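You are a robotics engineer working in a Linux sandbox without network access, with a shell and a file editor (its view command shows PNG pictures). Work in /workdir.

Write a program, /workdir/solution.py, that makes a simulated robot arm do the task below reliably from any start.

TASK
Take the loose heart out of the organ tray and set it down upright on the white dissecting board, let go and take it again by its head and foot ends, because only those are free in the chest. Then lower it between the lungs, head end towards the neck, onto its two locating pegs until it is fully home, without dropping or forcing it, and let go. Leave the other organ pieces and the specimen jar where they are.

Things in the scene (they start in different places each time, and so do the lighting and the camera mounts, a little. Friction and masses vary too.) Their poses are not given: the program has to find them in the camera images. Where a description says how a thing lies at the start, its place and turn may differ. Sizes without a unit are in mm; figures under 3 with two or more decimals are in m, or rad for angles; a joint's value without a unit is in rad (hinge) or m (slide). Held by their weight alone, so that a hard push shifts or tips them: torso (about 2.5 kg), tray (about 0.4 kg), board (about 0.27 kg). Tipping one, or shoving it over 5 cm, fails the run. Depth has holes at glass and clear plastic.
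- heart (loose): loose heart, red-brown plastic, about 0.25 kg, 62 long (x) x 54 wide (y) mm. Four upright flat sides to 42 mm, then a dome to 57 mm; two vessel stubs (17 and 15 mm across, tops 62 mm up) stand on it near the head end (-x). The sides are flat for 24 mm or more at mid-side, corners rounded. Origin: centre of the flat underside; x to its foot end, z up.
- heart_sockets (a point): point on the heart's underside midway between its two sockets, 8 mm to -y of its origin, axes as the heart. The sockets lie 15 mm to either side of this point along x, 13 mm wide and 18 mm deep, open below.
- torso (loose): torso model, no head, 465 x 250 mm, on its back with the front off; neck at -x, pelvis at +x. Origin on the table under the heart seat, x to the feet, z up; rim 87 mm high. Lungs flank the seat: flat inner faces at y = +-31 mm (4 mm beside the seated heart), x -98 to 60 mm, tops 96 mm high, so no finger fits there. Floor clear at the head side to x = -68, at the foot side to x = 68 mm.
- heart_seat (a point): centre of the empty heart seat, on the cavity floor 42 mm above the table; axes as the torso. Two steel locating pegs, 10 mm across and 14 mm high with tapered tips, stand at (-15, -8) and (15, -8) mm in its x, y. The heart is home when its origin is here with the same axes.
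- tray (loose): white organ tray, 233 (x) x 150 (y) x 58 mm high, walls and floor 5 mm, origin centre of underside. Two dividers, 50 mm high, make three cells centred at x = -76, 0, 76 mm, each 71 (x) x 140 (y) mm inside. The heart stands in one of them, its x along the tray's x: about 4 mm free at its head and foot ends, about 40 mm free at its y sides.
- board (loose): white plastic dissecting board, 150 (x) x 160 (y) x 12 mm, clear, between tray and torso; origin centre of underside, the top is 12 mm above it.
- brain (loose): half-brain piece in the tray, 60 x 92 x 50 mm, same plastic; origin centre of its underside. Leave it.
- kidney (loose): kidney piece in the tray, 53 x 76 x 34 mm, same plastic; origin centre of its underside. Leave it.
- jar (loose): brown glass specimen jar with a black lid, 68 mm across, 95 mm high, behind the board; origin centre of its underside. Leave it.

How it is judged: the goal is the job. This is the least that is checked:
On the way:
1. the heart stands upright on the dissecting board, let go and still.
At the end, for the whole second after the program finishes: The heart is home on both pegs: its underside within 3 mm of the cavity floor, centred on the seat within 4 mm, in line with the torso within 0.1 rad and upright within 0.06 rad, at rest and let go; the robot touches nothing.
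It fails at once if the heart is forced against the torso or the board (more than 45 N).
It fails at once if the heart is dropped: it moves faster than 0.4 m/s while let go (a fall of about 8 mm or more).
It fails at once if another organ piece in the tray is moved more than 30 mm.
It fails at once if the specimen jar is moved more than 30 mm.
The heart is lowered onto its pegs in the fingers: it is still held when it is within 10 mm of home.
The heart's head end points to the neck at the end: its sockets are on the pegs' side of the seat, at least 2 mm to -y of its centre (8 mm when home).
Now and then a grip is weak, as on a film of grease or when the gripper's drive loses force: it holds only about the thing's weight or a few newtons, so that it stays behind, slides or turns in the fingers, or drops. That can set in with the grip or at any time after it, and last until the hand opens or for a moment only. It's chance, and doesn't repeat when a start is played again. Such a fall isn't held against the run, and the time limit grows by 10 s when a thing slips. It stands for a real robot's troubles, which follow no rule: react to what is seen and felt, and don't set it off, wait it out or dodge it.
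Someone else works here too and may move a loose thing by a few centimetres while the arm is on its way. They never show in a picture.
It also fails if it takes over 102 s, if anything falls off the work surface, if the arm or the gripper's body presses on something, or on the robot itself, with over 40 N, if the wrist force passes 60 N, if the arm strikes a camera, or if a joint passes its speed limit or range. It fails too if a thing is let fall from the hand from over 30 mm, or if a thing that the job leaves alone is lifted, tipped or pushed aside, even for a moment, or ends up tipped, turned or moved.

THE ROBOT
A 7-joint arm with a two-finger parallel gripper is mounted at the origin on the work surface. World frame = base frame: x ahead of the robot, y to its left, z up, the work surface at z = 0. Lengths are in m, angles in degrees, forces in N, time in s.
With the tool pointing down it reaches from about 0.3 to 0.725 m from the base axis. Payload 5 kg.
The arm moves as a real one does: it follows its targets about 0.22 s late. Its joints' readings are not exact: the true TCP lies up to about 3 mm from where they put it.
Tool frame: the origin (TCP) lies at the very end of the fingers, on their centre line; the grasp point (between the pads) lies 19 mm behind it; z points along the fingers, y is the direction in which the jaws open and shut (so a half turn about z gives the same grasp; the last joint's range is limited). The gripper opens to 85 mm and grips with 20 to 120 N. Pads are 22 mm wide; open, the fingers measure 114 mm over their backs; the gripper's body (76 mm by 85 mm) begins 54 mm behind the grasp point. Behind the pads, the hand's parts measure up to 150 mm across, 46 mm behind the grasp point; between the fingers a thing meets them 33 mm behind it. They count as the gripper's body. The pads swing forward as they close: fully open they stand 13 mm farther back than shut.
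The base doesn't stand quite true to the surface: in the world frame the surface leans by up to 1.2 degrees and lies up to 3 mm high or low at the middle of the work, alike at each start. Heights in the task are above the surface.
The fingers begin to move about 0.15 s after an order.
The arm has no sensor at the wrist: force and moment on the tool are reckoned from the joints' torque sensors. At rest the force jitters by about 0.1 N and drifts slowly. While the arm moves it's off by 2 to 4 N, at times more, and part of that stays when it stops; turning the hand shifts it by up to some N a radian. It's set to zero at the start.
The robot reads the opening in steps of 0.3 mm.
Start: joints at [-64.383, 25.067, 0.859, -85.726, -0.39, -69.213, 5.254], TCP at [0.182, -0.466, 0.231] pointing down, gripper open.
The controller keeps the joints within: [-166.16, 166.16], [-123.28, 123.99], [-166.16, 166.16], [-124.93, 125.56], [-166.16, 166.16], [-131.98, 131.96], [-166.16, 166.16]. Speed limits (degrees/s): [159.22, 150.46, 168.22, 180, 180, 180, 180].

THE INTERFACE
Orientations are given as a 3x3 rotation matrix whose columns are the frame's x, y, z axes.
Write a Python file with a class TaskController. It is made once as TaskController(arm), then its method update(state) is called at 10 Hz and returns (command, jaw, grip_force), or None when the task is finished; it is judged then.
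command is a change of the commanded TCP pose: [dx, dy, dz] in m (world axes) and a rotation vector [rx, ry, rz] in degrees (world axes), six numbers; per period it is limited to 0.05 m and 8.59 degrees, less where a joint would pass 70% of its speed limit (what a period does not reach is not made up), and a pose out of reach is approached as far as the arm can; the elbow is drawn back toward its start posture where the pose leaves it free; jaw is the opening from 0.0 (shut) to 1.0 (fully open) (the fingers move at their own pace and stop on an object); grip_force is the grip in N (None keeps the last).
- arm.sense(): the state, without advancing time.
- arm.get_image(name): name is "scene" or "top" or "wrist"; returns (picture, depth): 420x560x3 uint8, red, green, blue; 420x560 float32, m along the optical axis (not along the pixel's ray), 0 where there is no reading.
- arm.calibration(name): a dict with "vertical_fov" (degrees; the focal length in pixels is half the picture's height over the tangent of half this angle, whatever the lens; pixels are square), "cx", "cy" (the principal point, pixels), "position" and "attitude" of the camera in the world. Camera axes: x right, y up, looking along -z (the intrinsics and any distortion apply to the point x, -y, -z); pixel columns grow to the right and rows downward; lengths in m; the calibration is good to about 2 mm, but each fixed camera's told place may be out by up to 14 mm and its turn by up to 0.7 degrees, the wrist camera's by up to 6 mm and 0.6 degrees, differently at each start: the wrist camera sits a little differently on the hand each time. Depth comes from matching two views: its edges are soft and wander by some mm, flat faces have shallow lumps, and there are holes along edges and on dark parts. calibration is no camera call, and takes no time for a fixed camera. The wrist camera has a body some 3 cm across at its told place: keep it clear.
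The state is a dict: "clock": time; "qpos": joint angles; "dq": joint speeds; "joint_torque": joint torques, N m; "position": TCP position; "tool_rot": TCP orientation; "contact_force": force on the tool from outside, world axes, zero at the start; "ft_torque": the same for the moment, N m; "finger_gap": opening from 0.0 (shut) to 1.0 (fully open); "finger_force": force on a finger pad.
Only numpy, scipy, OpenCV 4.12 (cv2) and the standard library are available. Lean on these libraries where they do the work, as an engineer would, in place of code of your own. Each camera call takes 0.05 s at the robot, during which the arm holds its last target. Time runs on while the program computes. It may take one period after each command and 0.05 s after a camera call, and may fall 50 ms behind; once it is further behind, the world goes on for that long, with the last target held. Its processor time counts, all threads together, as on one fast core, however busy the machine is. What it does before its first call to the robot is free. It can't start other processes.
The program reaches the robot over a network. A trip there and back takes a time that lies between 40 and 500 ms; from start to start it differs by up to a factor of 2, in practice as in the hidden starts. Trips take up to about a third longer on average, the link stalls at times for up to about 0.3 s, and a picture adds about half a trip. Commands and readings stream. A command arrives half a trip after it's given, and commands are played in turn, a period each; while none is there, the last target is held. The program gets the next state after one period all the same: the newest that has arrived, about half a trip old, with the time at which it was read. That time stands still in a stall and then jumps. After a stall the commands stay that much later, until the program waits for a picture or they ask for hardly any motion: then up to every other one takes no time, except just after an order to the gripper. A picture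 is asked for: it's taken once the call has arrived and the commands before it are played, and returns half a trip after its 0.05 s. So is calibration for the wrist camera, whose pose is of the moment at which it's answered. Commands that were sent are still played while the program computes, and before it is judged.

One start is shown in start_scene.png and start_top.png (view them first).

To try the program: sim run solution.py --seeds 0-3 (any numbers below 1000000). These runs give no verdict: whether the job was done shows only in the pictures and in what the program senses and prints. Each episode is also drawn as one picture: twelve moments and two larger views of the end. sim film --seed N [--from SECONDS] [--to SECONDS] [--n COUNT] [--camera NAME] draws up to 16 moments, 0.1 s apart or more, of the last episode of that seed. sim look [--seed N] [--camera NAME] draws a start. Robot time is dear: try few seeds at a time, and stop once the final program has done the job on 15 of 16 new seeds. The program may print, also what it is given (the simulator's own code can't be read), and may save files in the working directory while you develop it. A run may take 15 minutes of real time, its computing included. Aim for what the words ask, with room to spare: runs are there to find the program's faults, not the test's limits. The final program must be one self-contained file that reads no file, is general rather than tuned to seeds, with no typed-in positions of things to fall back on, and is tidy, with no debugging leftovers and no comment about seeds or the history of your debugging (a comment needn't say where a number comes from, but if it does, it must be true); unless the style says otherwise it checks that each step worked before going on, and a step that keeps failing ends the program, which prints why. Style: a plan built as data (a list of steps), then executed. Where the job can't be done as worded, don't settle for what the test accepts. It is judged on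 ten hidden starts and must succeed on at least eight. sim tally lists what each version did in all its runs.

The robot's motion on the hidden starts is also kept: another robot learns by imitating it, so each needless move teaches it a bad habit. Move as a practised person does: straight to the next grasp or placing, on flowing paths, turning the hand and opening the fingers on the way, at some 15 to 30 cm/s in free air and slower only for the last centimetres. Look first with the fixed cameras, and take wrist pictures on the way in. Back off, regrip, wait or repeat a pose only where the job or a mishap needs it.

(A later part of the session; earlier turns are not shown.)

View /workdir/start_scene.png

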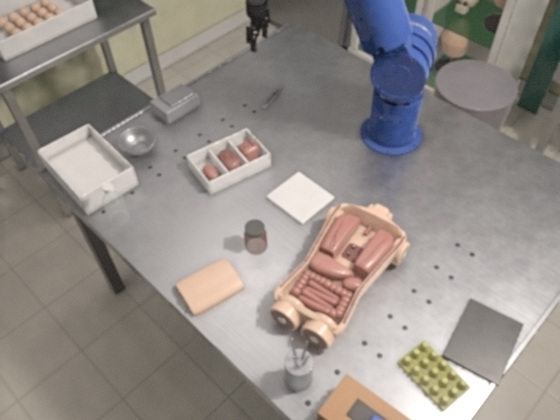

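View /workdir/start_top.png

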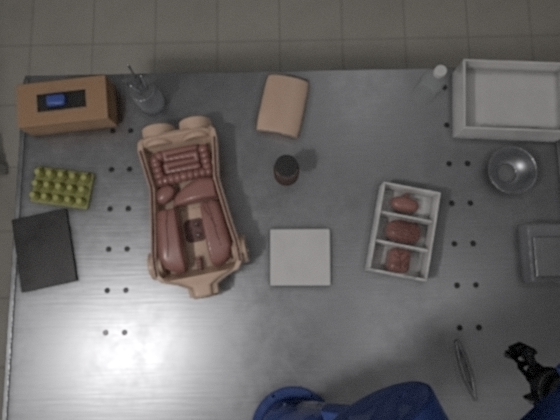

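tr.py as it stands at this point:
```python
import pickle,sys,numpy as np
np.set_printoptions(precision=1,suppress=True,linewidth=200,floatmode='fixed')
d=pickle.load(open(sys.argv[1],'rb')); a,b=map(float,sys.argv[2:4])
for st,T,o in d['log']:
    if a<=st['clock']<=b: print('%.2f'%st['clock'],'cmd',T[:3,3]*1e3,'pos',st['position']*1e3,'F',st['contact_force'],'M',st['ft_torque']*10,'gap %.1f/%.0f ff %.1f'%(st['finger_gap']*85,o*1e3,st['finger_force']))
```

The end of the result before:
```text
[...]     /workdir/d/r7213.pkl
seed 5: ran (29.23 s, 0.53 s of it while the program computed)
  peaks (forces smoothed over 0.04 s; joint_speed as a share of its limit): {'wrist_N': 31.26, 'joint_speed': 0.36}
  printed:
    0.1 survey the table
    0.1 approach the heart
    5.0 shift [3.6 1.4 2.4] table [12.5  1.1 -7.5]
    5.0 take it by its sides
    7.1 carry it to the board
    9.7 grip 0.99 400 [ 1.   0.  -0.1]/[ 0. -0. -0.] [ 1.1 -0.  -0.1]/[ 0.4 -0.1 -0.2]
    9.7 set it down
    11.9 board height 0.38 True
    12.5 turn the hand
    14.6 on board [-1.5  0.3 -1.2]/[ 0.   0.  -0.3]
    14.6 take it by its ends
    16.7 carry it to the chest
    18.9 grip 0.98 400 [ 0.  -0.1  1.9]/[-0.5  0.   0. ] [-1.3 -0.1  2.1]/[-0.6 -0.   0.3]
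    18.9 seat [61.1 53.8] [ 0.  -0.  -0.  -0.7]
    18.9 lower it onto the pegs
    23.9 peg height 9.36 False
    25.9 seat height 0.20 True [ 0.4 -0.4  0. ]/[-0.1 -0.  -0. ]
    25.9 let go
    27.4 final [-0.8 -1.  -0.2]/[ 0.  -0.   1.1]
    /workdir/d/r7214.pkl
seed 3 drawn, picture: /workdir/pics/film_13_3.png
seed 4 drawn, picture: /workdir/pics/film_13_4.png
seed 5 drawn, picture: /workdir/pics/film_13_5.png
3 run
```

```bash
cd /workdir; python3 tr.py d/r5595.pkl 14 16.5; echo; python3 tr.py d/r5596.pkl 6.8 9; echo; python3 tr.py d/r7211.pkl 10.2 12.3;echo;  python3 tr.py d/r7211.pkl 20.5 26.6; echo; python3 tr.py d/r7213.pkl 18.5 24.2; echo;python3 tr.py d/r5595.pkl 9.5 11
```

```text
14.03 cmd [425.8  34.1  27.1] pos [430.1  33.8  56.2] F [ -7.6 -14.3   0.4] M [-24.4  13.7   7.4] gap 83.8/84 ff 0.0
14.11 cmd [425.8  34.1  27.1] pos [428.0  33.9  46.7] F [ -8.1 -14.3   0.4] M [-24.5  14.1   7.6] gap 83.8/84 ff 0.0
14.22 cmd [425.8  34.1  27.1] pos [425.1  33.9  35.2] F [ -8.4 -14.2   0.3] M [-24.2  14.6   7.7] gap 83.8/84 ff 0.0
14.32 cmd [425.8  34.1  27.1] pos [424.5  33.8  30.2] F [ -8.2 -14.6   0.3] M [-25.0  14.4   7.9] gap 83.8/0 ff 0.0
14.42 cmd [425.8  34.1  27.1] pos [424.1  33.6  28.2] F [ -7.9 -14.9   0.5] M [-25.6  13.8   8.0] gap 83.8/0 ff 0.0
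14.53 cmd [425.8  34.1  27.1] pos [423.4  33.3  27.8] F [ -7.8 -15.1   0.6] M [-25.7  13.6   8.0] gap 83.8/0 ff 0.0
14.62 cmd [425.8  34.1  27.1] pos [422.7  33.2  27.6] F [ -8.1 -15.4  -0.0] M [-26.2  13.6   8.0] gap 83.8/0 ff 0.0
14.72 cmd [425.8  34.1  27.1] pos [424.4  33.4  27.7] F [ -7.3 -15.6   2.7] M [-26.9   7.3   8.2] gap 71.9/0 ff 2.2
14.82 cmd [425.8  34.1  27.1] pos [425.6  33.6  27.8] F [-14.9 -15.7  23.2] M [-26.4  29.0   8.2] gap 60.9/0 ff 20.1
14.91 cmd [425.8  34.1  27.1] pos [425.8  33.6  27.9] F [-12.2 -14.1  15.4] M [-23.3  24.8   8.5] gap 60.9/0 ff 20.2
15.00 cmd [425.8  34.1  27.1] pos [425.8  33.6  27.9] F [-13.0 -15.2  16.2] M [-25.3  27.1   8.2] gap 60.9/0 ff 20.5
15.12 cmd [425.8  34.1  27.1] pos [425.9  33.6  27.9] F [-14.3 -14.9  19.3] M [-24.7  30.2   8.5] gap 60.9/0 ff 20.9
15.22 cmd [425.8  34.1  27.1] pos [426.1  33.6  27.9] F [-14.0 -15.6  18.2] M [-26.1  30.3   8.3] gap 60.9/0 ff 20.8
15.32 cmd [425.8  34.1  27.1] pos [426.3  33.6  27.9] F [-14.3 -15.7  19.2] M [-26.2  31.3   8.4] gap 60.9/0 ff 21.0
15.43 cmd [425.8  34.1  27.1] pos [426.5  33.6  27.9] F [-14.2 -16.0  19.0] M [-26.6  31.4   8.4] gap 60.9/0 ff 21.0
15.52 cmd [425.8  34.1  27.1] pos [426.7  33.6  27.9] F [-14.6 -16.2  19.3] M [-27.1  32.2   8.4] gap 60.9/0 ff 21.1
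15.62 cmd [425.8  34.1  27.1] pos [426.9  33.6  27.9] F [-14.3 -16.3  19.5] M [-27.3  32.0   8.4] gap 60.9/0 ff 21.1
15.72 cmd [425.8  34.1  27.1] pos [427.1  33.6  27.9] F [-14.1 -16.1  19.8] M [-27.1  31.6   8.3] gap 60.9/0 ff 21.2
15.82 cmd [425.8  34.1  27.1] pos [427.3  33.7  27.9] F [-14.4 -16.1  19.9] M [-27.1  32.4   8.2] gap 60.9/0 ff 21.3
15.92 cmd [425.8  34.1  27.1] pos [427.4  33.7  27.9] F [-14.6 -16.0  20.2] M [-26.7  32.7   8.1] gap 60.9/0 ff 21.3
16.02 cmd [425.8  34.1  27.1] pos [427.6  33.7  27.9] F [-14.5 -16.0  20.4] M [-26.6  32.7   8.1] gap 60.9/0 ff 21.3
16.12 cmd [425.8  34.1  27.1] pos [427.8  33.7  27.9] F [-14.7 -15.8  20.6] M [-26.6  33.2   8.2] gap 60.9/0 ff 21.4
16.23 cmd [425.8  34.1  27.1] pos [428.0  33.7  28.0] F [-14.7 -15.8  20.8] M [-26.6  33.5   8.2] gap 60.9/0 ff 21.4

6.83 cmd [573.7 375.5  21.3] pos [574.3 375.0  47.8] F [3.1 8.2 0.7] M [ 1.6 -1.6  7.5] gap 76.1/76 ff 0.0
6.92 cmd [573.7 375.5  21.3] pos [574.7 372.9  36.7] F [3.5 7.9 0.1] M [ 1.7 -1.3  7.3] gap 76.1/76 ff 0.0
7.03 cmd [573.7 375.5  21.3] pos [575.4 372.1  28.3] F [4.9 7.3 1.1] M [ 1.3 -2.5  7.2] gap 76.1/76 ff 0.0
7.12 cmd [573.7 375.5  21.3] pos [574.9 373.2  24.6] F [4.1 6.4 1.1] M [ 1.3 -2.0  6.2] gap 76.1/0 ff 0.0
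7.22 cmd [573.7 375.5  21.3] pos [574.0 374.5  23.3] F [3.9 6.4 1.0] M [ 1.3 -1.8  6.1] gap 76.1/0 ff 0.0
7.32 cmd [573.7 375.5  21.3] pos [573.2 375.0  22.5] F [3.7 6.3 1.2] M [ 1.3 -1.8  6.0] gap 76.1/0 ff 0.0
7.43 cmd [573.7 375.5  21.3] pos [572.3 374.5  21.5] F [3.5 6.4 1.2] M [ 1.4 -1.5  6.0] gap 76.1/0 ff 0.0
7.53 cmd [573.7 375.5  21.3] pos [571.6 373.9  20.7] F [2.8 6.6 0.8] M [ 1.3 -1.6  6.1] gap 73.5/0 ff 0.0
7.62 cmd [573.7 375.5  21.3] pos [572.3 374.3  20.9] F [1.8 9.3 6.2] M [12.7  0.0  6.3] gap 60.9/0 ff 3.2
7.72 cmd [573.7 375.5  21.3] pos [573.3 375.0  21.5] F [ 3.8  6.8 -2.1] M [ 1.8 -2.1  5.9] gap 52.9/0 ff 24.5
7.82 cmd [573.7 375.5  21.3] pos [573.3 375.0  21.4] F [3.0 6.9 2.4] M [ 2.3 -0.9  6.2] gap 52.9/0 ff 25.0
7.91 cmd [573.7 375.5  21.3] pos [573.4 375.0  21.5] F [ 3.2  6.3 -1.4] M [ 1.3 -1.1  5.8] gap 52.9/0 ff 24.6
8.02 cmd [573.7 375.5  21.3] pos [573.5 375.1  21.5] F [ 3.4  6.2 -1.4] M [ 1.2 -1.4  5.8] gap 52.9/0 ff 24.5
8.12 cmd [573.7 375.5  21.3] pos [573.6 375.1  21.5] F [ 3.4  6.3 -1.6] M [ 1.2 -1.6  5.9] gap 52.9/0 ff 24.5
8.22 cmd [573.7 375.5  21.3] pos [573.7 375.2  21.6] F [ 3.3  6.3 -1.5] M [ 1.2 -1.7  6.0] gap 52.9/0 ff 24.5
8.32 cmd [573.7 375.5  21.3] pos [573.8 375.2  21.7] F [ 3.3  6.3 -1.5] M [ 1.2 -1.7  5.8] gap 52.9/0 ff 24.5
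8.41 cmd [573.7 375.5  21.3] pos [573.8 375.3  21.7] F [ 3.2  6.3 -1.5] M [ 1.2 -1.7  5.8] gap 52.9/0 ff 24.5
8.52 cmd [573.7 375.5  21.3] pos [573.8 375.3  21.8] F [ 3.1  6.3 -1.5] M [ 1.3 -1.6  5.8] gap 52.9/0 ff 24.5
8.62 cmd [573.7 375.5  21.3] pos [573.9 375.3  21.8] F [ 3.2  6.2 -1.4] M [ 1.2 -1.6  5.8] gap 52.9/0 ff 24.5
8.72 cmd [573.7 375.5  21.3] pos [573.9 375.3  21.8] F [ 3.2  6.3 -1.5] M [ 1.2 -1.7  5.9] gap 52.9/0 ff 24.5
8.83 cmd [573.7 375.5  21.3] pos [573.9 375.3  21.8] F [ 3.1  6.3 -1.4] M [ 1.1 -1.7  5.8] gap 52.9/0 ff 24.5
8.91 cmd [573.7 375.5  21.3] pos [573.9 375.3  21.8] F [ 3.1  6.3 -1.5] M [ 1.2 -1.7  5.7] gap 52.9/0 ff 24.5

10.29 cmd [436.6   8.1  29.5] pos [439.0   5.3  44.7] F [-1.6 -1.5 -4.4] M [-0.6  1.8 -1.0] gap 52.9/0 ff 23.8
10.37 cmd [436.6   8.1  29.5] pos [437.9   7.2  39.8] F [-2.9 -1.2 -4.9] M [-0.4  2.6 -1.0] gap 52.9/0 ff 23.8
10.49 cmd [436.6   8.1  29.5] pos [436.7   7.3  33.3] F [-3.6 -0.7 -4.5] M [-0.2  3.0 -0.7] gap 52.9/0 ff 23.8
10.58 cmd [436.6   8.1  29.0] pos [436.4   6.9  31.0] F [-3.2  0.0 -4.8] M [ 0.3  2.8 -0.4] gap 52.9/0 ff 23.8
10.68 cmd [436.7   8.1  28.5] pos [436.6   6.9  30.5] F [-3.2 -0.3 -4.8] M [-0.0  2.8 -0.6] gap 52.9/0 ff 23.8
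10.79 cmd [436.7   8.1  28.5] pos [436.8   7.3  30.5] F [-3.1 -0.3 -4.8] M [-0.1  2.7 -0.6] gap 52.9/0 ff 23.8
10.88 cmd [436.7   8.1  28.5] pos [436.8   7.5  30.6] F [-3.0 -0.4 -4.4] M [-0.1  2.6 -0.7] gap 52.9/0 ff 23.8
10.99 cmd [436.7   8.1  28.0] pos [436.2   7.6  29.9] F [-2.9 -0.2 -4.6] M [ 0.0  2.6 -0.4] gap 52.9/0 ff 23.8
11.07 cmd [436.7   8.1  27.5] pos [435.7   7.6  29.2] F [-2.6 -0.3 -4.9] M [ 0.1  2.5 -0.5] gap 52.9/0 ff 23.8
11.19 cmd [436.7   8.1  27.0] pos [435.2   7.5  28.6] F [-2.5 -0.2 -4.7] M [ 0.0  2.4 -0.3] gap 52.9/0 ff 23.8
11.28 cmd [436.7   8.1  26.5] pos [434.9   7.5  28.5] F [-2.6 -0.3 -4.8] M [-0.1  2.4 -0.4] gap 52.9/0 ff 23.8
11.38 cmd [436.7   8.1  26.3] pos [434.7   7.5  28.3] F [-2.5 -0.3 -4.8] M [ 0.0  2.5 -0.5] gap 52.9/0 ff 23.8
11.47 cmd [436.7   8.1  28.0] pos [434.5   7.5  28.0] F [-4.9  1.5  6.0] M [ 1.3  6.1 -0.4] gap 52.9/0 ff 25.4
11.59 cmd [436.7   8.1  28.0] pos [435.1   7.4  27.9] F [-9.6  2.4 18.3] M [ 1.7 14.2 -1.1] gap 52.9/85 ff 27.1
11.69 cmd [436.7   8.1  28.0] pos [435.1   7.4  27.8] F [-14.2   4.7  37.0] M [ 6.2 22.2 -0.5] gap 52.9/85 ff 29.3
11.79 cmd [436.7   8.1  28.0] pos [435.1   7.4  27.8] F [-15.4   4.8  39.4] M [ 6.6 24.5 -0.5] gap 52.9/85 ff 29.7
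11.89 cmd [436.7   8.1  28.0] pos [435.2   7.4  27.9] F [-10.0   2.2  18.1] M [ 1.3 15.1 -0.9] gap 52.9/85 ff 27.1
11.97 cmd [436.7   8.1  28.0] pos [435.4   7.4  28.0] F [-2.9 -0.3 -2.2] M [ 0.2  2.8 -0.6] gap 57.7/85 ff 0.0
12.09 cmd [436.7   8.1  28.0] pos [436.1   7.6  28.3] F [-3.1 -0.3 -2.8] M [ 0.1  3.2 -0.6] gap 73.8/85 ff 0.0
12.19 cmd [436.7   8.1  31.4] pos [436.8   7.7  28.6] F [-3.1 -0.2 -2.8] M [ 0.2  3.2 -0.5] gap 84.8/85 ff 0.0
12.29 cmd [436.7   8.1  41.8] pos [437.0   7.7  28.4] F [-3.0 -0.2 -3.0] M [ 0.2  3.1 -0.5] gap 85.1/85 ff 0.0

20.57 cmd [ 481.1 -293.8   81.4] pos [ 478.5 -291.3  118.3] F [-0.5 -1.0 -5.2] M [0.1 0.6 0.3] gap 60.9/0 ff 24.7
20.68 cmd [ 481.2 -293.8   75.4] pos [ 481.7 -294.1  109.5] F [ 0.1 -1.5 -4.2] M [-0.8 -0.3 -0.1] gap 60.9/0 ff 24.7
20.78 cmd [ 481.2 -293.7   72.0] pos [ 481.8 -293.6  100.8] F [-0.6 -1.8 -4.4] M [-0.8  0.3 -0.1] gap 60.9/0 ff 24.8
20.88 cmd [ 481.2 -293.7   72.0] pos [ 481.5 -293.2   94.7] F [-0.0 -1.1 -4.4] M [-0.1  0.0  0.1] gap 60.9/0 ff 24.7
20.98 cmd [ 481.2 -293.7   72.0] pos [ 481.7 -293.6   88.7] F [ 0.6 -1.0 -4.7] M [-0.0 -0.4  0.3] gap 60.9/0 ff 24.8
21.08 cmd [ 481.2 -293.7   72.0] pos [ 481.6 -294.0   82.1] F [ 0.1 -1.5 -4.3] M [-0.7 -0.1  0.1] gap 60.9/0 ff 24.8
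21.16 cmd [ 481.2 -293.7   72.0] pos [ 481.2 -293.9   77.9] F [-0.1 -1.6 -4.4] M [-0.7  0.1 -0.0] gap 60.9/0 ff 24.8
21.27 cmd [ 481.2 -293.7   72.0] pos [ 480.9 -293.8   74.0] F [-0.4 -1.8 -3.8] M [-1.1  0.3  0.0] gap 60.9/0 ff 24.7
21.38 cmd [ 481.2 -293.7   71.5] pos [ 481.2 -294.0   73.2] F [-0.0 -2.0 -3.2] M [-1.2 -0.0  0.1] gap 60.9/0 ff 24.7
21.47 cmd [ 481.2 -293.7   71.0] pos [ 481.3 -294.1   72.9] F [-0.0 -1.8 -3.3] M [-1.3  0.1  0.1] gap 60.9/0 ff 24.7
21.55 cmd [ 481.2 -293.7   70.6] pos [ 481.3 -294.1   72.6] F [ 0.1 -2.0 -3.3] M [-1.2 -0.1  0.2] gap 60.9/0 ff 24.8
21.66 cmd [ 481.2 -293.7   70.3] pos [ 481.2 -294.0   72.3] F [-0.1 -2.0 -3.3] M [-1.3  0.0  0.0] gap 60.9/0 ff 24.7
21.77 cmd [ 481.2 -293.7   70.0] pos [ 481.2 -294.0   72.0] F [ 0.1 -2.0 -3.0] M [-1.4 -0.1  0.2] gap 60.9/0 ff 24.8
21.86 cmd [ 481.2 -293.7   69.8] pos [ 481.2 -294.0   71.8] F [ 0.3 -1.7 -2.9] M [-1.3 -0.2  0.3] gap 60.9/0 ff 24.8
21.98 cmd [ 481.2 -293.7   69.4] pos [ 481.2 -294.0   71.4] F [ 0.2 -1.8 -2.9] M [-1.4 -0.0  0.0] gap 60.9/0 ff 24.7
22.07 cmd [ 481.2 -293.7   69.2] pos [ 481.3 -294.0   71.2] F [ 0.2 -1.8 -3.1] M [-1.2 -0.1  0.2] gap 60.9/0 ff 24.8
22.18 cmd [ 481.2 -293.7   68.9] pos [ 481.3 -294.1   70.9] F [ 0.2 -1.9 -3.1] M [-1.3  0.0  0.2] gap 60.9/0 ff 24.8
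22.28 cmd [ 481.2 -293.7   68.7] pos [ 481.4 -294.1   70.7] F [ 0.3 -1.6 -2.9] M [-1.2 -0.2  0.1] gap 60.9/0 ff 24.8
22.37 cmd [ 481.2 -293.7   68.5] pos [ 481.4 -294.1   70.5] F [ 0.3 -1.7 -2.8] M [-1.3 -0.0  0.2] gap 60.9/0 ff 24.7
22.48 cmd [ 481.2 -293.7   68.2] pos [ 481.4 -294.1   70.2] F [ 0.0 -1.7 -2.8] M [-1.2  0.1  0.0] gap 60.9/0 ff 24.7
22.58 cmd [ 481.3 -293.7   68.0] pos [ 481.4 -294.1   70.0] F [ 0.1 -1.7 -2.9] M [-1.2  0.1  0.2] gap 60.9/0 ff 24.8
22.68 cmd [ 481.3 -293.7   67.8] pos [ 481.5 -294.1   69.8] F [ 0.0 -1.8 -2.8] M [-1.3  0.0  0.2] gap 60.9/0 ff 24.8
22.75 cmd [ 481.3 -293.7   67.7] pos [ 481.5 -294.1   69.7] F [ 0.2 -1.7 -2.7] M [-1.4  0.0  0.1] gap 60.9/0 ff 24.8
22.85 cmd [ 481.3 -293.7   67.5] pos [ 481.5 -294.1   69.5] F [ 0.2 -1.5 -2.8] M [-1.1 -0.0  0.2] gap 60.9/0 ff 24.8
22.98 cmd [ 481.3 -293.7   67.3] pos [ 481.5 -294.1   69.3] F [ 0.5 -1.6 -2.7] M [-1.3 -0.2  0.1] gap 60.9/0 ff 24.8
23.07 cmd [ 481.3 -293.7   67.2] pos [ 481.6 -294.1   69.2] F [ 0.6 -1.5 -2.8] M [-1.2 -0.3  0.3] gap 60.9/0 ff 24.8
23.18 cmd [ 481.3 -293.7   66.7] pos [ 481.4 -294.1   68.6] F [ 0.5 -1.3 -2.7] M [-1.0 -0.2  0.2] gap 60.9/0 ff 24.8
23.26 cmd [ 481.3 -293.6   66.2] pos [ 481.2 -294.0   68.1] F [ 0.9 -1.2 -2.7] M [-0.9 -0.5  0.5] gap 60.9/0 ff 24.7
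23.38 cmd [ 481.3 -293.6   65.7] pos [ 481.2 -293.9   67.7] F [ 1.1 -1.4 -2.8] M [-1.1 -0.6  0.5] gap 60.9/0 ff 24.7
23.48 cmd [ 481.3 -293.6   65.6] pos [ 481.2 -293.9   67.5] F [ 1.1 -1.2 -2.9] M [-0.9 -0.6  0.6] gap 60.9/0 ff 24.8
23.58 cmd [ 481.3 -293.6   65.5] pos [ 481.3 -294.0   67.4] F [ 1.0 -1.3 -3.1] M [-1.0 -0.6  0.4] gap 60.9/0 ff 24.8
23.68 cmd [ 481.3 -293.6   65.5] pos [ 481.4 -294.0   67.2] F [ 1.1 -1.2 -3.1] M [-0.8 -0.6  0.5] gap 60.9/0 ff 24.8
23.78 cmd [ 481.3 -293.6   65.5] pos [ 481.5 -294.1   67.0] F [ 0.8 -1.1 -3.0] M [-0.8 -0.5  0.3] gap 60.9/0 ff 24.8
23.88 cmd [ 481.3 -293.6   65.5] pos [ 481.6 -294.1   66.9] F [ 0.7 -1.1 -2.8] M [-0.8 -0.5  0.3] gap 60.9/0 ff 24.8
23.98 cmd [ 481.3 -293.6   65.5] pos [ 481.4 -294.0   66.3] F [ 0.8 -1.0 -2.8] M [-0.7 -0.5  0.4] gap 60.9/0 ff 24.8
24.07 cmd [ 481.3 -293.6   64.5] pos [ 481.2 -293.9   65.8] F [ 1.0 -1.1 -2.8] M [-0.9 -0.5  0.5] gap 60.9/0 ff 24.7
24.16 cmd [ 481.3 -293.6   62.7] pos [ 481.2 -293.9   65.7] F [ 1.0 -1.1 -2.9] M [-0.9 -0.6  0.4] gap 60.9/0 ff 24.8
24.27 cmd [ 481.3 -293.6   60.8] pos [ 481.2 -293.9   65.6] F [ 0.8 -0.9 -2.8] M [-0.7 -0.5  0.3] gap 60.9/0 ff 24.8
24.38 cmd [ 481.4 -293.6   59.0] pos [ 481.2 -293.9   65.5] F [ 0.8 -0.8 -2.7] M [-0.8 -0.4  0.4] gap 60.9/0 ff 24.8
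24.48 cmd [ 481.4 -293.6   58.0] pos [ 481.3 -293.9   65.4] F [ 0.9 -1.0 -2.8] M [-0.9 -0.6  0.4] gap 60.9/0 ff 24.7
24.58 cmd [ 481.4 -293.6   58.0] pos [ 481.7 -294.1   65.1] F [ 0.8 -0.9 -2.4] M [-0.8 -0.4  0.3] gap 60.9/0 ff 24.8
24.68 cmd [ 481.4 -293.6   58.0] pos [ 481.7 -294.2   64.0] F [ 0.7 -0.7 -2.7] M [-0.7 -0.2  0.4] gap 60.9/0 ff 24.7
24.76 cmd [ 481.4 -293.6   58.0] pos [ 481.6 -294.1   62.2] F [ 0.5 -1.3 -2.9] M [-0.9 -0.2  0.3] gap 60.9/0 ff 24.8
24.88 cmd [ 481.4 -293.6   57.9] pos [ 481.3 -293.9   59.9] F [ 0.5 -1.0 -3.6] M [-0.6 -0.4  0.3] gap 60.9/0 ff 24.8
24.96 cmd [ 481.4 -293.6   57.4] pos [ 481.2 -293.8   58.9] F [ 0.4 -1.0 -3.5] M [-0.5 -0.3  0.2] gap 60.9/0 ff 24.8
25.07 cmd [ 481.4 -293.6   56.9] pos [ 481.3 -293.9   58.6] F [ 0.4 -0.5 -3.4] M [-0.3 -0.3  0.2] gap 60.9/0 ff 24.8
25.18 cmd [ 481.4 -293.6   56.6] pos [ 481.4 -294.0   58.6] F [ 0.3 -0.4 -3.4] M [-0.2 -0.2  0.2] gap 60.9/0 ff 24.8
25.27 cmd [ 481.4 -293.6   56.5] pos [ 481.5 -294.0   58.5] F [ 0.3 -0.4 -3.4] M [-0.2 -0.1  0.1] gap 60.9/0 ff 24.8
25.38 cmd [ 481.4 -293.6   56.4] pos [ 481.5 -294.0   58.4] F [ 0.2 -0.4 -3.5] M [-0.2 -0.1  0.1] gap 60.9/0 ff 24.7
25.48 cmd [ 481.4 -293.6   56.3] pos [ 481.6 -294.0   58.3] F [ 0.3 -0.5 -3.4] M [-0.2 -0.3  0.2] gap 60.9/0 ff 24.8
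25.58 cmd [ 481.4 -293.6   56.0] pos [ 481.7 -294.1   58.0] F [ 0.3 -0.4 -3.7] M [-0.1 -0.2  0.1] gap 60.9/0 ff 24.7
25.68 cmd [ 481.4 -293.6   55.5] pos [ 481.5 -293.9   57.3] F [ 0.1 -0.8 -3.5] M [-0.3 -0.1  0.1] gap 60.9/0 ff 24.7
25.78 cmd [ 481.4 -293.6   56.8] pos [ 481.4 -293.8   56.8] F [0.1 0.5 1.9] M [ 0.9  0.9 -0.0] gap 60.9/0 ff 25.5
25.88 cmd [ 481.4 -293.6   56.8] pos [ 481.4 -293.9   56.8] F [-0.3  0.5  2.1] M [ 1.0  1.8 -0.2] gap 60.9/80 ff 25.5
25.98 cmd [ 481.4 -293.6   56.8] pos [ 481.4 -293.9   56.8] F [-0.2  0.5  2.2] M [ 1.3  1.8 -0.1] gap 60.9/80 ff 25.5
26.08 cmd [ 481.4 -293.6   56.8] pos [ 481.8 -294.2   56.8] F [-0.9  0.3  2.3] M [ 0.5  3.6 -0.4] gap 60.9/80 ff 25.6
26.18 cmd [ 481.4 -293.6   56.8] pos [ 481.9 -294.3   56.8] F [0.1 0.9 4.5] M [ 1.3  2.1 -0.2] gap 60.9/80 ff 25.9
26.27 cmd [ 481.4 -293.6   56.8] pos [ 481.7 -294.1   56.7] F [ 0.2 -0.5 -0.6] M [ 0.1 -0.1  0.1] gap 65.5/80 ff 0.0
26.38 cmd [ 481.4 -293.6   59.9] pos [ 481.5 -293.9   56.5] F [ 0.1 -0.5 -0.7] M [-0.0 -0.0  0.0] gap 78.7/80 ff 0.0
26.47 cmd [ 481.4 -293.6   69.1] pos [ 481.5 -293.8   56.4] F [ 0.2 -0.4 -1.0] M [-0.0 -0.0  0.1] gap 80.0/80 ff 0.0
26.58 cmd [ 481.4 -293.6   84.4] pos [ 481.5 -294.1   56.5] F [ 0.2 -0.5 -1.0] M [ 0.1 -0.1  0.2] gap 80.0/80 ff 0.0

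18.50 cmd [490.2 395.8  76.3] pos [488.6 398.2  89.6] F [10.0  2.5 -1.3] M [  3.5 -15.3   6.1] gap 60.6/0 ff 24.4
18.62 cmd [490.2 395.8  76.3] pos [489.7 396.3  83.2] F [ 9.6  2.0 -1.9] M [  3.2 -14.4   5.7] gap 60.6/0 ff 24.4
18.73 cmd [490.2 395.8  76.3] pos [490.1 395.2  79.1] F [ 8.9  2.6 -1.9] M [  4.0 -13.4   5.6] gap 60.6/0 ff 24.4
18.82 cmd [490.2 395.8  75.8] pos [490.3 395.3  77.7] F [ 8.8  2.9 -1.5] M [  4.3 -13.3   5.7] gap 60.6/0 ff 24.4
18.92 cmd [490.2 395.8  75.5] pos [490.6 395.4  77.5] F [ 8.6  2.7 -1.2] M [  3.8 -13.1   5.4] gap 60.6/0 ff 24.4
19.02 cmd [490.2 395.8  75.5] pos [491.0 395.2  77.6] F [ 8.7  2.6 -1.3] M [  3.7 -13.4   5.6] gap 60.6/0 ff 24.4
19.12 cmd [490.2 395.8  75.3] pos [491.2 394.8  77.3] F [ 8.6  2.7 -1.5] M [  4.1 -12.9   5.5] gap 60.6/0 ff 24.4
19.23 cmd [490.2 395.8  74.8] pos [490.7 395.0  76.7] F [ 8.8  2.9 -1.5] M [  4.2 -13.3   5.6] gap 60.6/0 ff 24.4
19.32 cmd [490.2 395.8  74.3] pos [490.4 395.1  76.2] F [ 9.0  2.8 -1.7] M [  4.2 -13.6   5.6] gap 60.6/0 ff 24.4
19.43 cmd [490.2 395.8  73.8] pos [490.2 395.1  75.9] F [ 9.0  2.7 -1.4] M [  4.0 -13.7   5.7] gap 60.6/0 ff 24.4
19.52 cmd [490.2 395.8  73.6] pos [490.0 395.1  75.6] F [ 9.2  2.9 -1.3] M [  4.2 -13.9   5.8] gap 60.6/0 ff 24.4
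19.62 cmd [490.2 395.8  73.3] pos [490.0 395.1  75.3] F [ 9.2  3.2 -1.3] M [  4.7 -13.8   5.9] gap 60.6/0 ff 24.4
19.73 cmd [490.2 395.8  72.8] pos [490.0 395.1  74.8] F [ 9.1  3.1 -1.2] M [  4.5 -14.0   5.9] gap 60.6/0 ff 24.4
19.82 cmd [490.2 395.7  72.3] pos [489.9 395.1  74.3] F [ 8.8  3.2 -1.1] M [  4.7 -13.7   5.9] gap 60.6/0 ff 24.4
19.93 cmd [490.2 395.7  71.9] pos [489.9 395.1  73.9] F [ 8.8  3.7 -1.1] M [  5.2 -13.5   5.8] gap 60.6/0 ff 24.4
20.02 cmd [490.2 395.7  71.6] pos [489.9 395.1  73.6] F [ 9.0  3.5 -1.3] M [  5.1 -13.6   5.8] gap 60.6/0 ff 24.4
20.12 cmd [490.2 395.7  71.2] pos [489.9 395.1  73.2] F [ 8.8  3.6 -1.4] M [  5.2 -13.4   5.7] gap 60.6/0 ff 24.4
20.23 cmd [490.2 395.7  70.8] pos [489.9 395.1  72.8] F [ 8.9  3.6 -1.1] M [  5.1 -13.5   5.8] gap 60.6/0 ff 24.4
20.32 cmd [490.2 395.7  70.4] pos [489.9 395.1  72.4] F [ 9.0  3.4 -1.2] M [  4.8 -13.7   5.9] gap 60.6/0 ff 24.4
20.42 cmd [490.2 395.7  70.0] pos [490.0 395.1  72.0] F [ 9.1  3.7 -1.2] M [  5.4 -13.9   6.0] gap 60.6/0 ff 24.4
20.52 cmd [490.2 395.7  69.8] pos [490.0 395.1  71.7] F [ 9.2  3.8 -1.2] M [  5.5 -13.9   6.0] gap 60.6/0 ff 24.4
20.62 cmd [490.2 395.7  69.8] pos [490.0 395.1  71.3] F [ 9.2  3.7 -1.1] M [  5.3 -13.9   6.0] gap 60.6/0 ff 24.4
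20.73 cmd [490.2 395.7  69.8] pos [490.1 395.1  70.9] F [ 9.0  3.7 -1.1] M [  5.2 -13.8   6.0] gap 60.6/0 ff 24.4
20.82 cmd [490.2 395.7  69.8] pos [490.1 395.2  70.6] F [ 9.0  3.6 -0.9] M [  5.0 -13.7   5.9] gap 60.6/0 ff 24.4
20.93 cmd [490.2 395.7  69.8] pos [490.1 395.1  70.3] F [ 8.9  3.7 -0.9] M [  5.2 -13.6   5.8] gap 60.6/0 ff 24.4
21.02 cmd [490.3 395.7  68.8] pos [490.0 395.1  70.2] F [ 8.7  3.8 -1.0] M [  5.5 -13.3   5.9] gap 60.6/0 ff 24.4
21.12 cmd [490.3 395.7  66.9] pos [490.0 395.1  70.1] F [ 8.4  3.8 -0.8] M [  5.4 -12.9   5.7] gap 60.6/0 ff 24.4
21.23 cmd [490.3 395.8  65.1] pos [489.9 395.0  70.0] F [ 8.6  3.7 -0.7] M [  5.2 -13.1   5.8] gap 60.6/0 ff 24.4
21.32 cmd [490.3 395.8  63.3] pos [489.9 395.0  69.9] F [ 8.4  3.7 -0.7] M [  5.2 -13.0   5.7] gap 60.6/0 ff 24.4
21.43 cmd [490.4 395.8  62.3] pos [490.1 395.2  69.3] F [ 8.4  3.9 -0.8] M [  5.3 -13.0   5.7] gap 60.6/0 ff 24.4
21.52 cmd [490.4 395.8  62.3] pos [490.4 395.4  68.1] F [ 8.3  4.2 -0.6] M [  5.7 -12.8   5.6] gap 60.6/0 ff 24.4
21.62 cmd [490.4 395.8  62.3] pos [490.6 395.7  66.5] F [ 8.3  4.6 -0.4] M [  6.2 -12.8   5.7] gap 60.6/0 ff 24.4
21.73 cmd [490.4 395.8  62.3] pos [490.9 395.9  65.0] F [8.5 4.5 0.3] M [  5.7 -13.5   5.9] gap 60.6/0 ff 24.4
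21.81 cmd [490.4 395.8  62.1] pos [491.0 396.0  64.1] F [8.4 4.5 0.4] M [  5.7 -13.3   5.8] gap 60.6/0 ff 24.4
21.93 cmd [490.4 395.8  61.6] pos [491.2 396.1  63.6] F [8.3 4.5 0.5] M [  5.6 -13.0   5.7] gap 60.6/0 ff 24.4
22.02 cmd [490.4 395.8  61.5] pos [491.2 396.2  63.6] F [8.5 4.7 0.4] M [  5.9 -13.2   5.8] gap 60.6/0 ff 24.4
22.12 cmd [490.4 395.8  61.5] pos [491.3 396.2  63.6] F [8.4 4.6 0.4] M [  5.7 -13.3   5.7] gap 60.6/0 ff 24.4
22.22 cmd [490.4 395.8  61.5] pos [491.3 396.3  63.6] F [8.5 4.7 0.4] M [  5.7 -13.4   5.9] gap 60.6/0 ff 24.4
22.32 cmd [490.4 395.8  61.5] pos [491.4 396.3  63.5] F [8.5 4.8 0.5] M [  6.2 -13.4   5.9] gap 60.6/0 ff 24.4
22.42 cmd [490.4 395.8  61.0] pos [491.3 396.2  62.9] F [8.6 4.9 0.5] M [  6.2 -13.7   6.1] gap 60.6/0 ff 24.4
22.52 cmd [490.4 395.8  60.5] pos [491.1 396.1  62.4] F [8.6 4.9 0.3] M [  6.3 -13.5   6.0] gap 60.6/0 ff 24.4
22.62 cmd [490.4 395.8  60.1] pos [490.8 395.8  62.1] F [8.6 4.9 0.1] M [  6.5 -13.5   6.1] gap 60.6/0 ff 24.4
22.72 cmd [490.4 395.8  59.8] pos [490.4 395.5  61.8] F [8.8 4.9 0.0] M [  6.6 -13.9   6.2] gap 60.6/0 ff 24.4
22.81 cmd [490.4 395.8  59.7] pos [490.5 395.5  61.8] F [ 8.8  5.1 -0.0] M [  6.9 -13.9   6.1] gap 60.6/0 ff 24.4
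22.93 cmd [490.4 395.8  59.7] pos [490.7 395.7  61.8] F [ 9.0  4.8 -0.2] M [  6.6 -14.0   6.2] gap 60.6/0 ff 24.4
23.02 cmd [490.4 395.8  59.3] pos [490.7 395.7  61.3] F [9.1 4.9 0.1] M [  6.5 -14.2   6.3] gap 60.6/0 ff 24.4
23.12 cmd [490.4 395.8  59.3] pos [490.6 395.6  60.5] F [8.9 5.0 0.2] M [  6.3 -13.9   6.3] gap 60.6/0 ff 24.4
23.23 cmd [490.4 395.8  59.3] pos [490.6 395.5  60.2] F [8.7 4.6 1.5] M [  6.0 -13.5   6.2] gap 60.6/0 ff 24.5
23.32 cmd [490.4 395.8  59.3] pos [490.5 395.4  60.1] F [9.4 4.8 4.2] M [  6.7 -15.0   5.8] gap 60.6/0 ff 24.9
23.42 cmd [490.4 395.8  60.0] pos [490.5 395.3  60.0] F [8.5 5.4 5.4] M [  8.7 -13.0   5.9] gap 60.6/0 ff 25.1
23.52 cmd [490.4 395.8  60.0] pos [490.6 395.4  60.0] F [8.8 5.0 5.7] M [  7.8 -13.5   5.9] gap 60.6/80 ff 25.1
23.62 cmd [490.4 395.8  60.0] pos [490.6 395.4  60.0] F [8.6 5.2 5.3] M [  8.1 -12.9   5.9] gap 60.6/80 ff 25.1
23.73 cmd [490.4 395.8  60.0] pos [490.5 395.4  60.0] F [9.3 4.8 5.4] M [  7.5 -14.6   5.7] gap 60.6/80 ff 25.1
23.82 cmd [490.4 395.8  60.0] pos [490.4 395.3  60.0] F [8.3 5.0 2.6] M [  6.3 -13.1   5.8] gap 61.3/80 ff 8.1
23.93 cmd [490.4 395.8  63.1] pos [490.4 395.3  60.0] F [8.4 4.6 2.7] M [  5.5 -13.2   5.9] gap 74.5/80 ff 0.0
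24.02 cmd [490.4 395.8  72.3] pos [490.4 395.3  60.0] F [8.3 4.6 2.7] M [  5.6 -13.0   5.8] gap 80.0/80 ff 0.0
24.12 cmd [490.4 395.8  87.6] pos [490.4 395.3  60.0] F [8.2 4.6 2.6] M [  5.5 -13.0   5.7] gap 80.0/80 ff 0.0

9.58 cmd [424.7  34.9  27.7] pos [423.6  34.4  29.4] F [-9.8 -3.9 -2.9] M [-6.6 17.0  4.1] gap 52.9/0 ff 24.0
9.70 cmd [424.7  34.9  27.2] pos [423.1  34.3  28.9] F [-9.7 -4.4 -2.9] M [-7.4 16.8  3.9] gap 52.9/0 ff 24.0
9.81 cmd [424.7  34.9  26.7] pos [422.9  34.2  28.6] F [-9.6 -4.5 -2.7] M [-7.7 16.5  3.9] gap 52.9/0 ff 24.0
9.91 cmd [424.7  34.9  26.3] pos [422.6  34.2  28.3] F [-9.6 -4.6 -2.4] M [-7.5 16.5  3.9] gap 52.9/0 ff 24.0
10.01 cmd [424.7  34.9  26.1] pos [423.0  34.3  28.1] F [-10.2  -4.9  -2.7] M [-8.4 17.4  4.0] gap 52.9/0 ff 24.0
10.11 cmd [424.7  34.9  25.9] pos [424.1  34.5  27.9] F [-10.3  -4.2  -2.3] M [-7.0 17.7  4.2] gap 52.9/0 ff 24.0
10.21 cmd [424.7  34.9  25.6] pos [424.4  34.5  27.5] F [-10.1  -4.3  -2.6] M [-7.2 17.5  4.0] gap 52.9/0 ff 24.0
10.31 cmd [424.7  34.9  27.4] pos [424.5  34.5  27.4] F [-15.7  -2.9  21.4] M [-0.5 27.6  4.6] gap 52.9/0 ff 26.5
10.40 cmd [424.7  34.9  27.4] pos [424.5  34.5  27.4] F [-16.2  -2.1  25.3] M [ 1.2 28.3  4.7] gap 52.9/85 ff 26.9
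10.51 cmd [424.7  34.9  27.4] pos [424.5  34.5  27.4] F [-19.3  -1.1  36.2] M [ 3.8 33.9  4.8] gap 52.9/85 ff 28.2
10.61 cmd [424.7  34.9  27.4] pos [424.6  34.5  27.4] F [-18.7  -2.1  34.9] M [ 1.8 32.9  4.7] gap 52.9/85 ff 28.1
10.71 cmd [424.7  34.9  27.4] pos [424.8  34.4  27.5] F [-12.7  -4.2   8.2] M [-4.8 22.4  4.4] gap 52.9/85 ff 25.0
10.81 cmd [424.7  34.9  27.4] pos [424.9  34.5  27.6] F [-10.2  -4.3   0.5] M [-7.2 17.3  4.0] gap 61.3/85 ff 0.0
10.91 cmd [424.7  34.9  27.4] pos [425.3  34.6  27.8] F [-10.1  -4.1   0.4] M [-6.9 17.2  4.1] gap 75.1/85 ff 0.0
```

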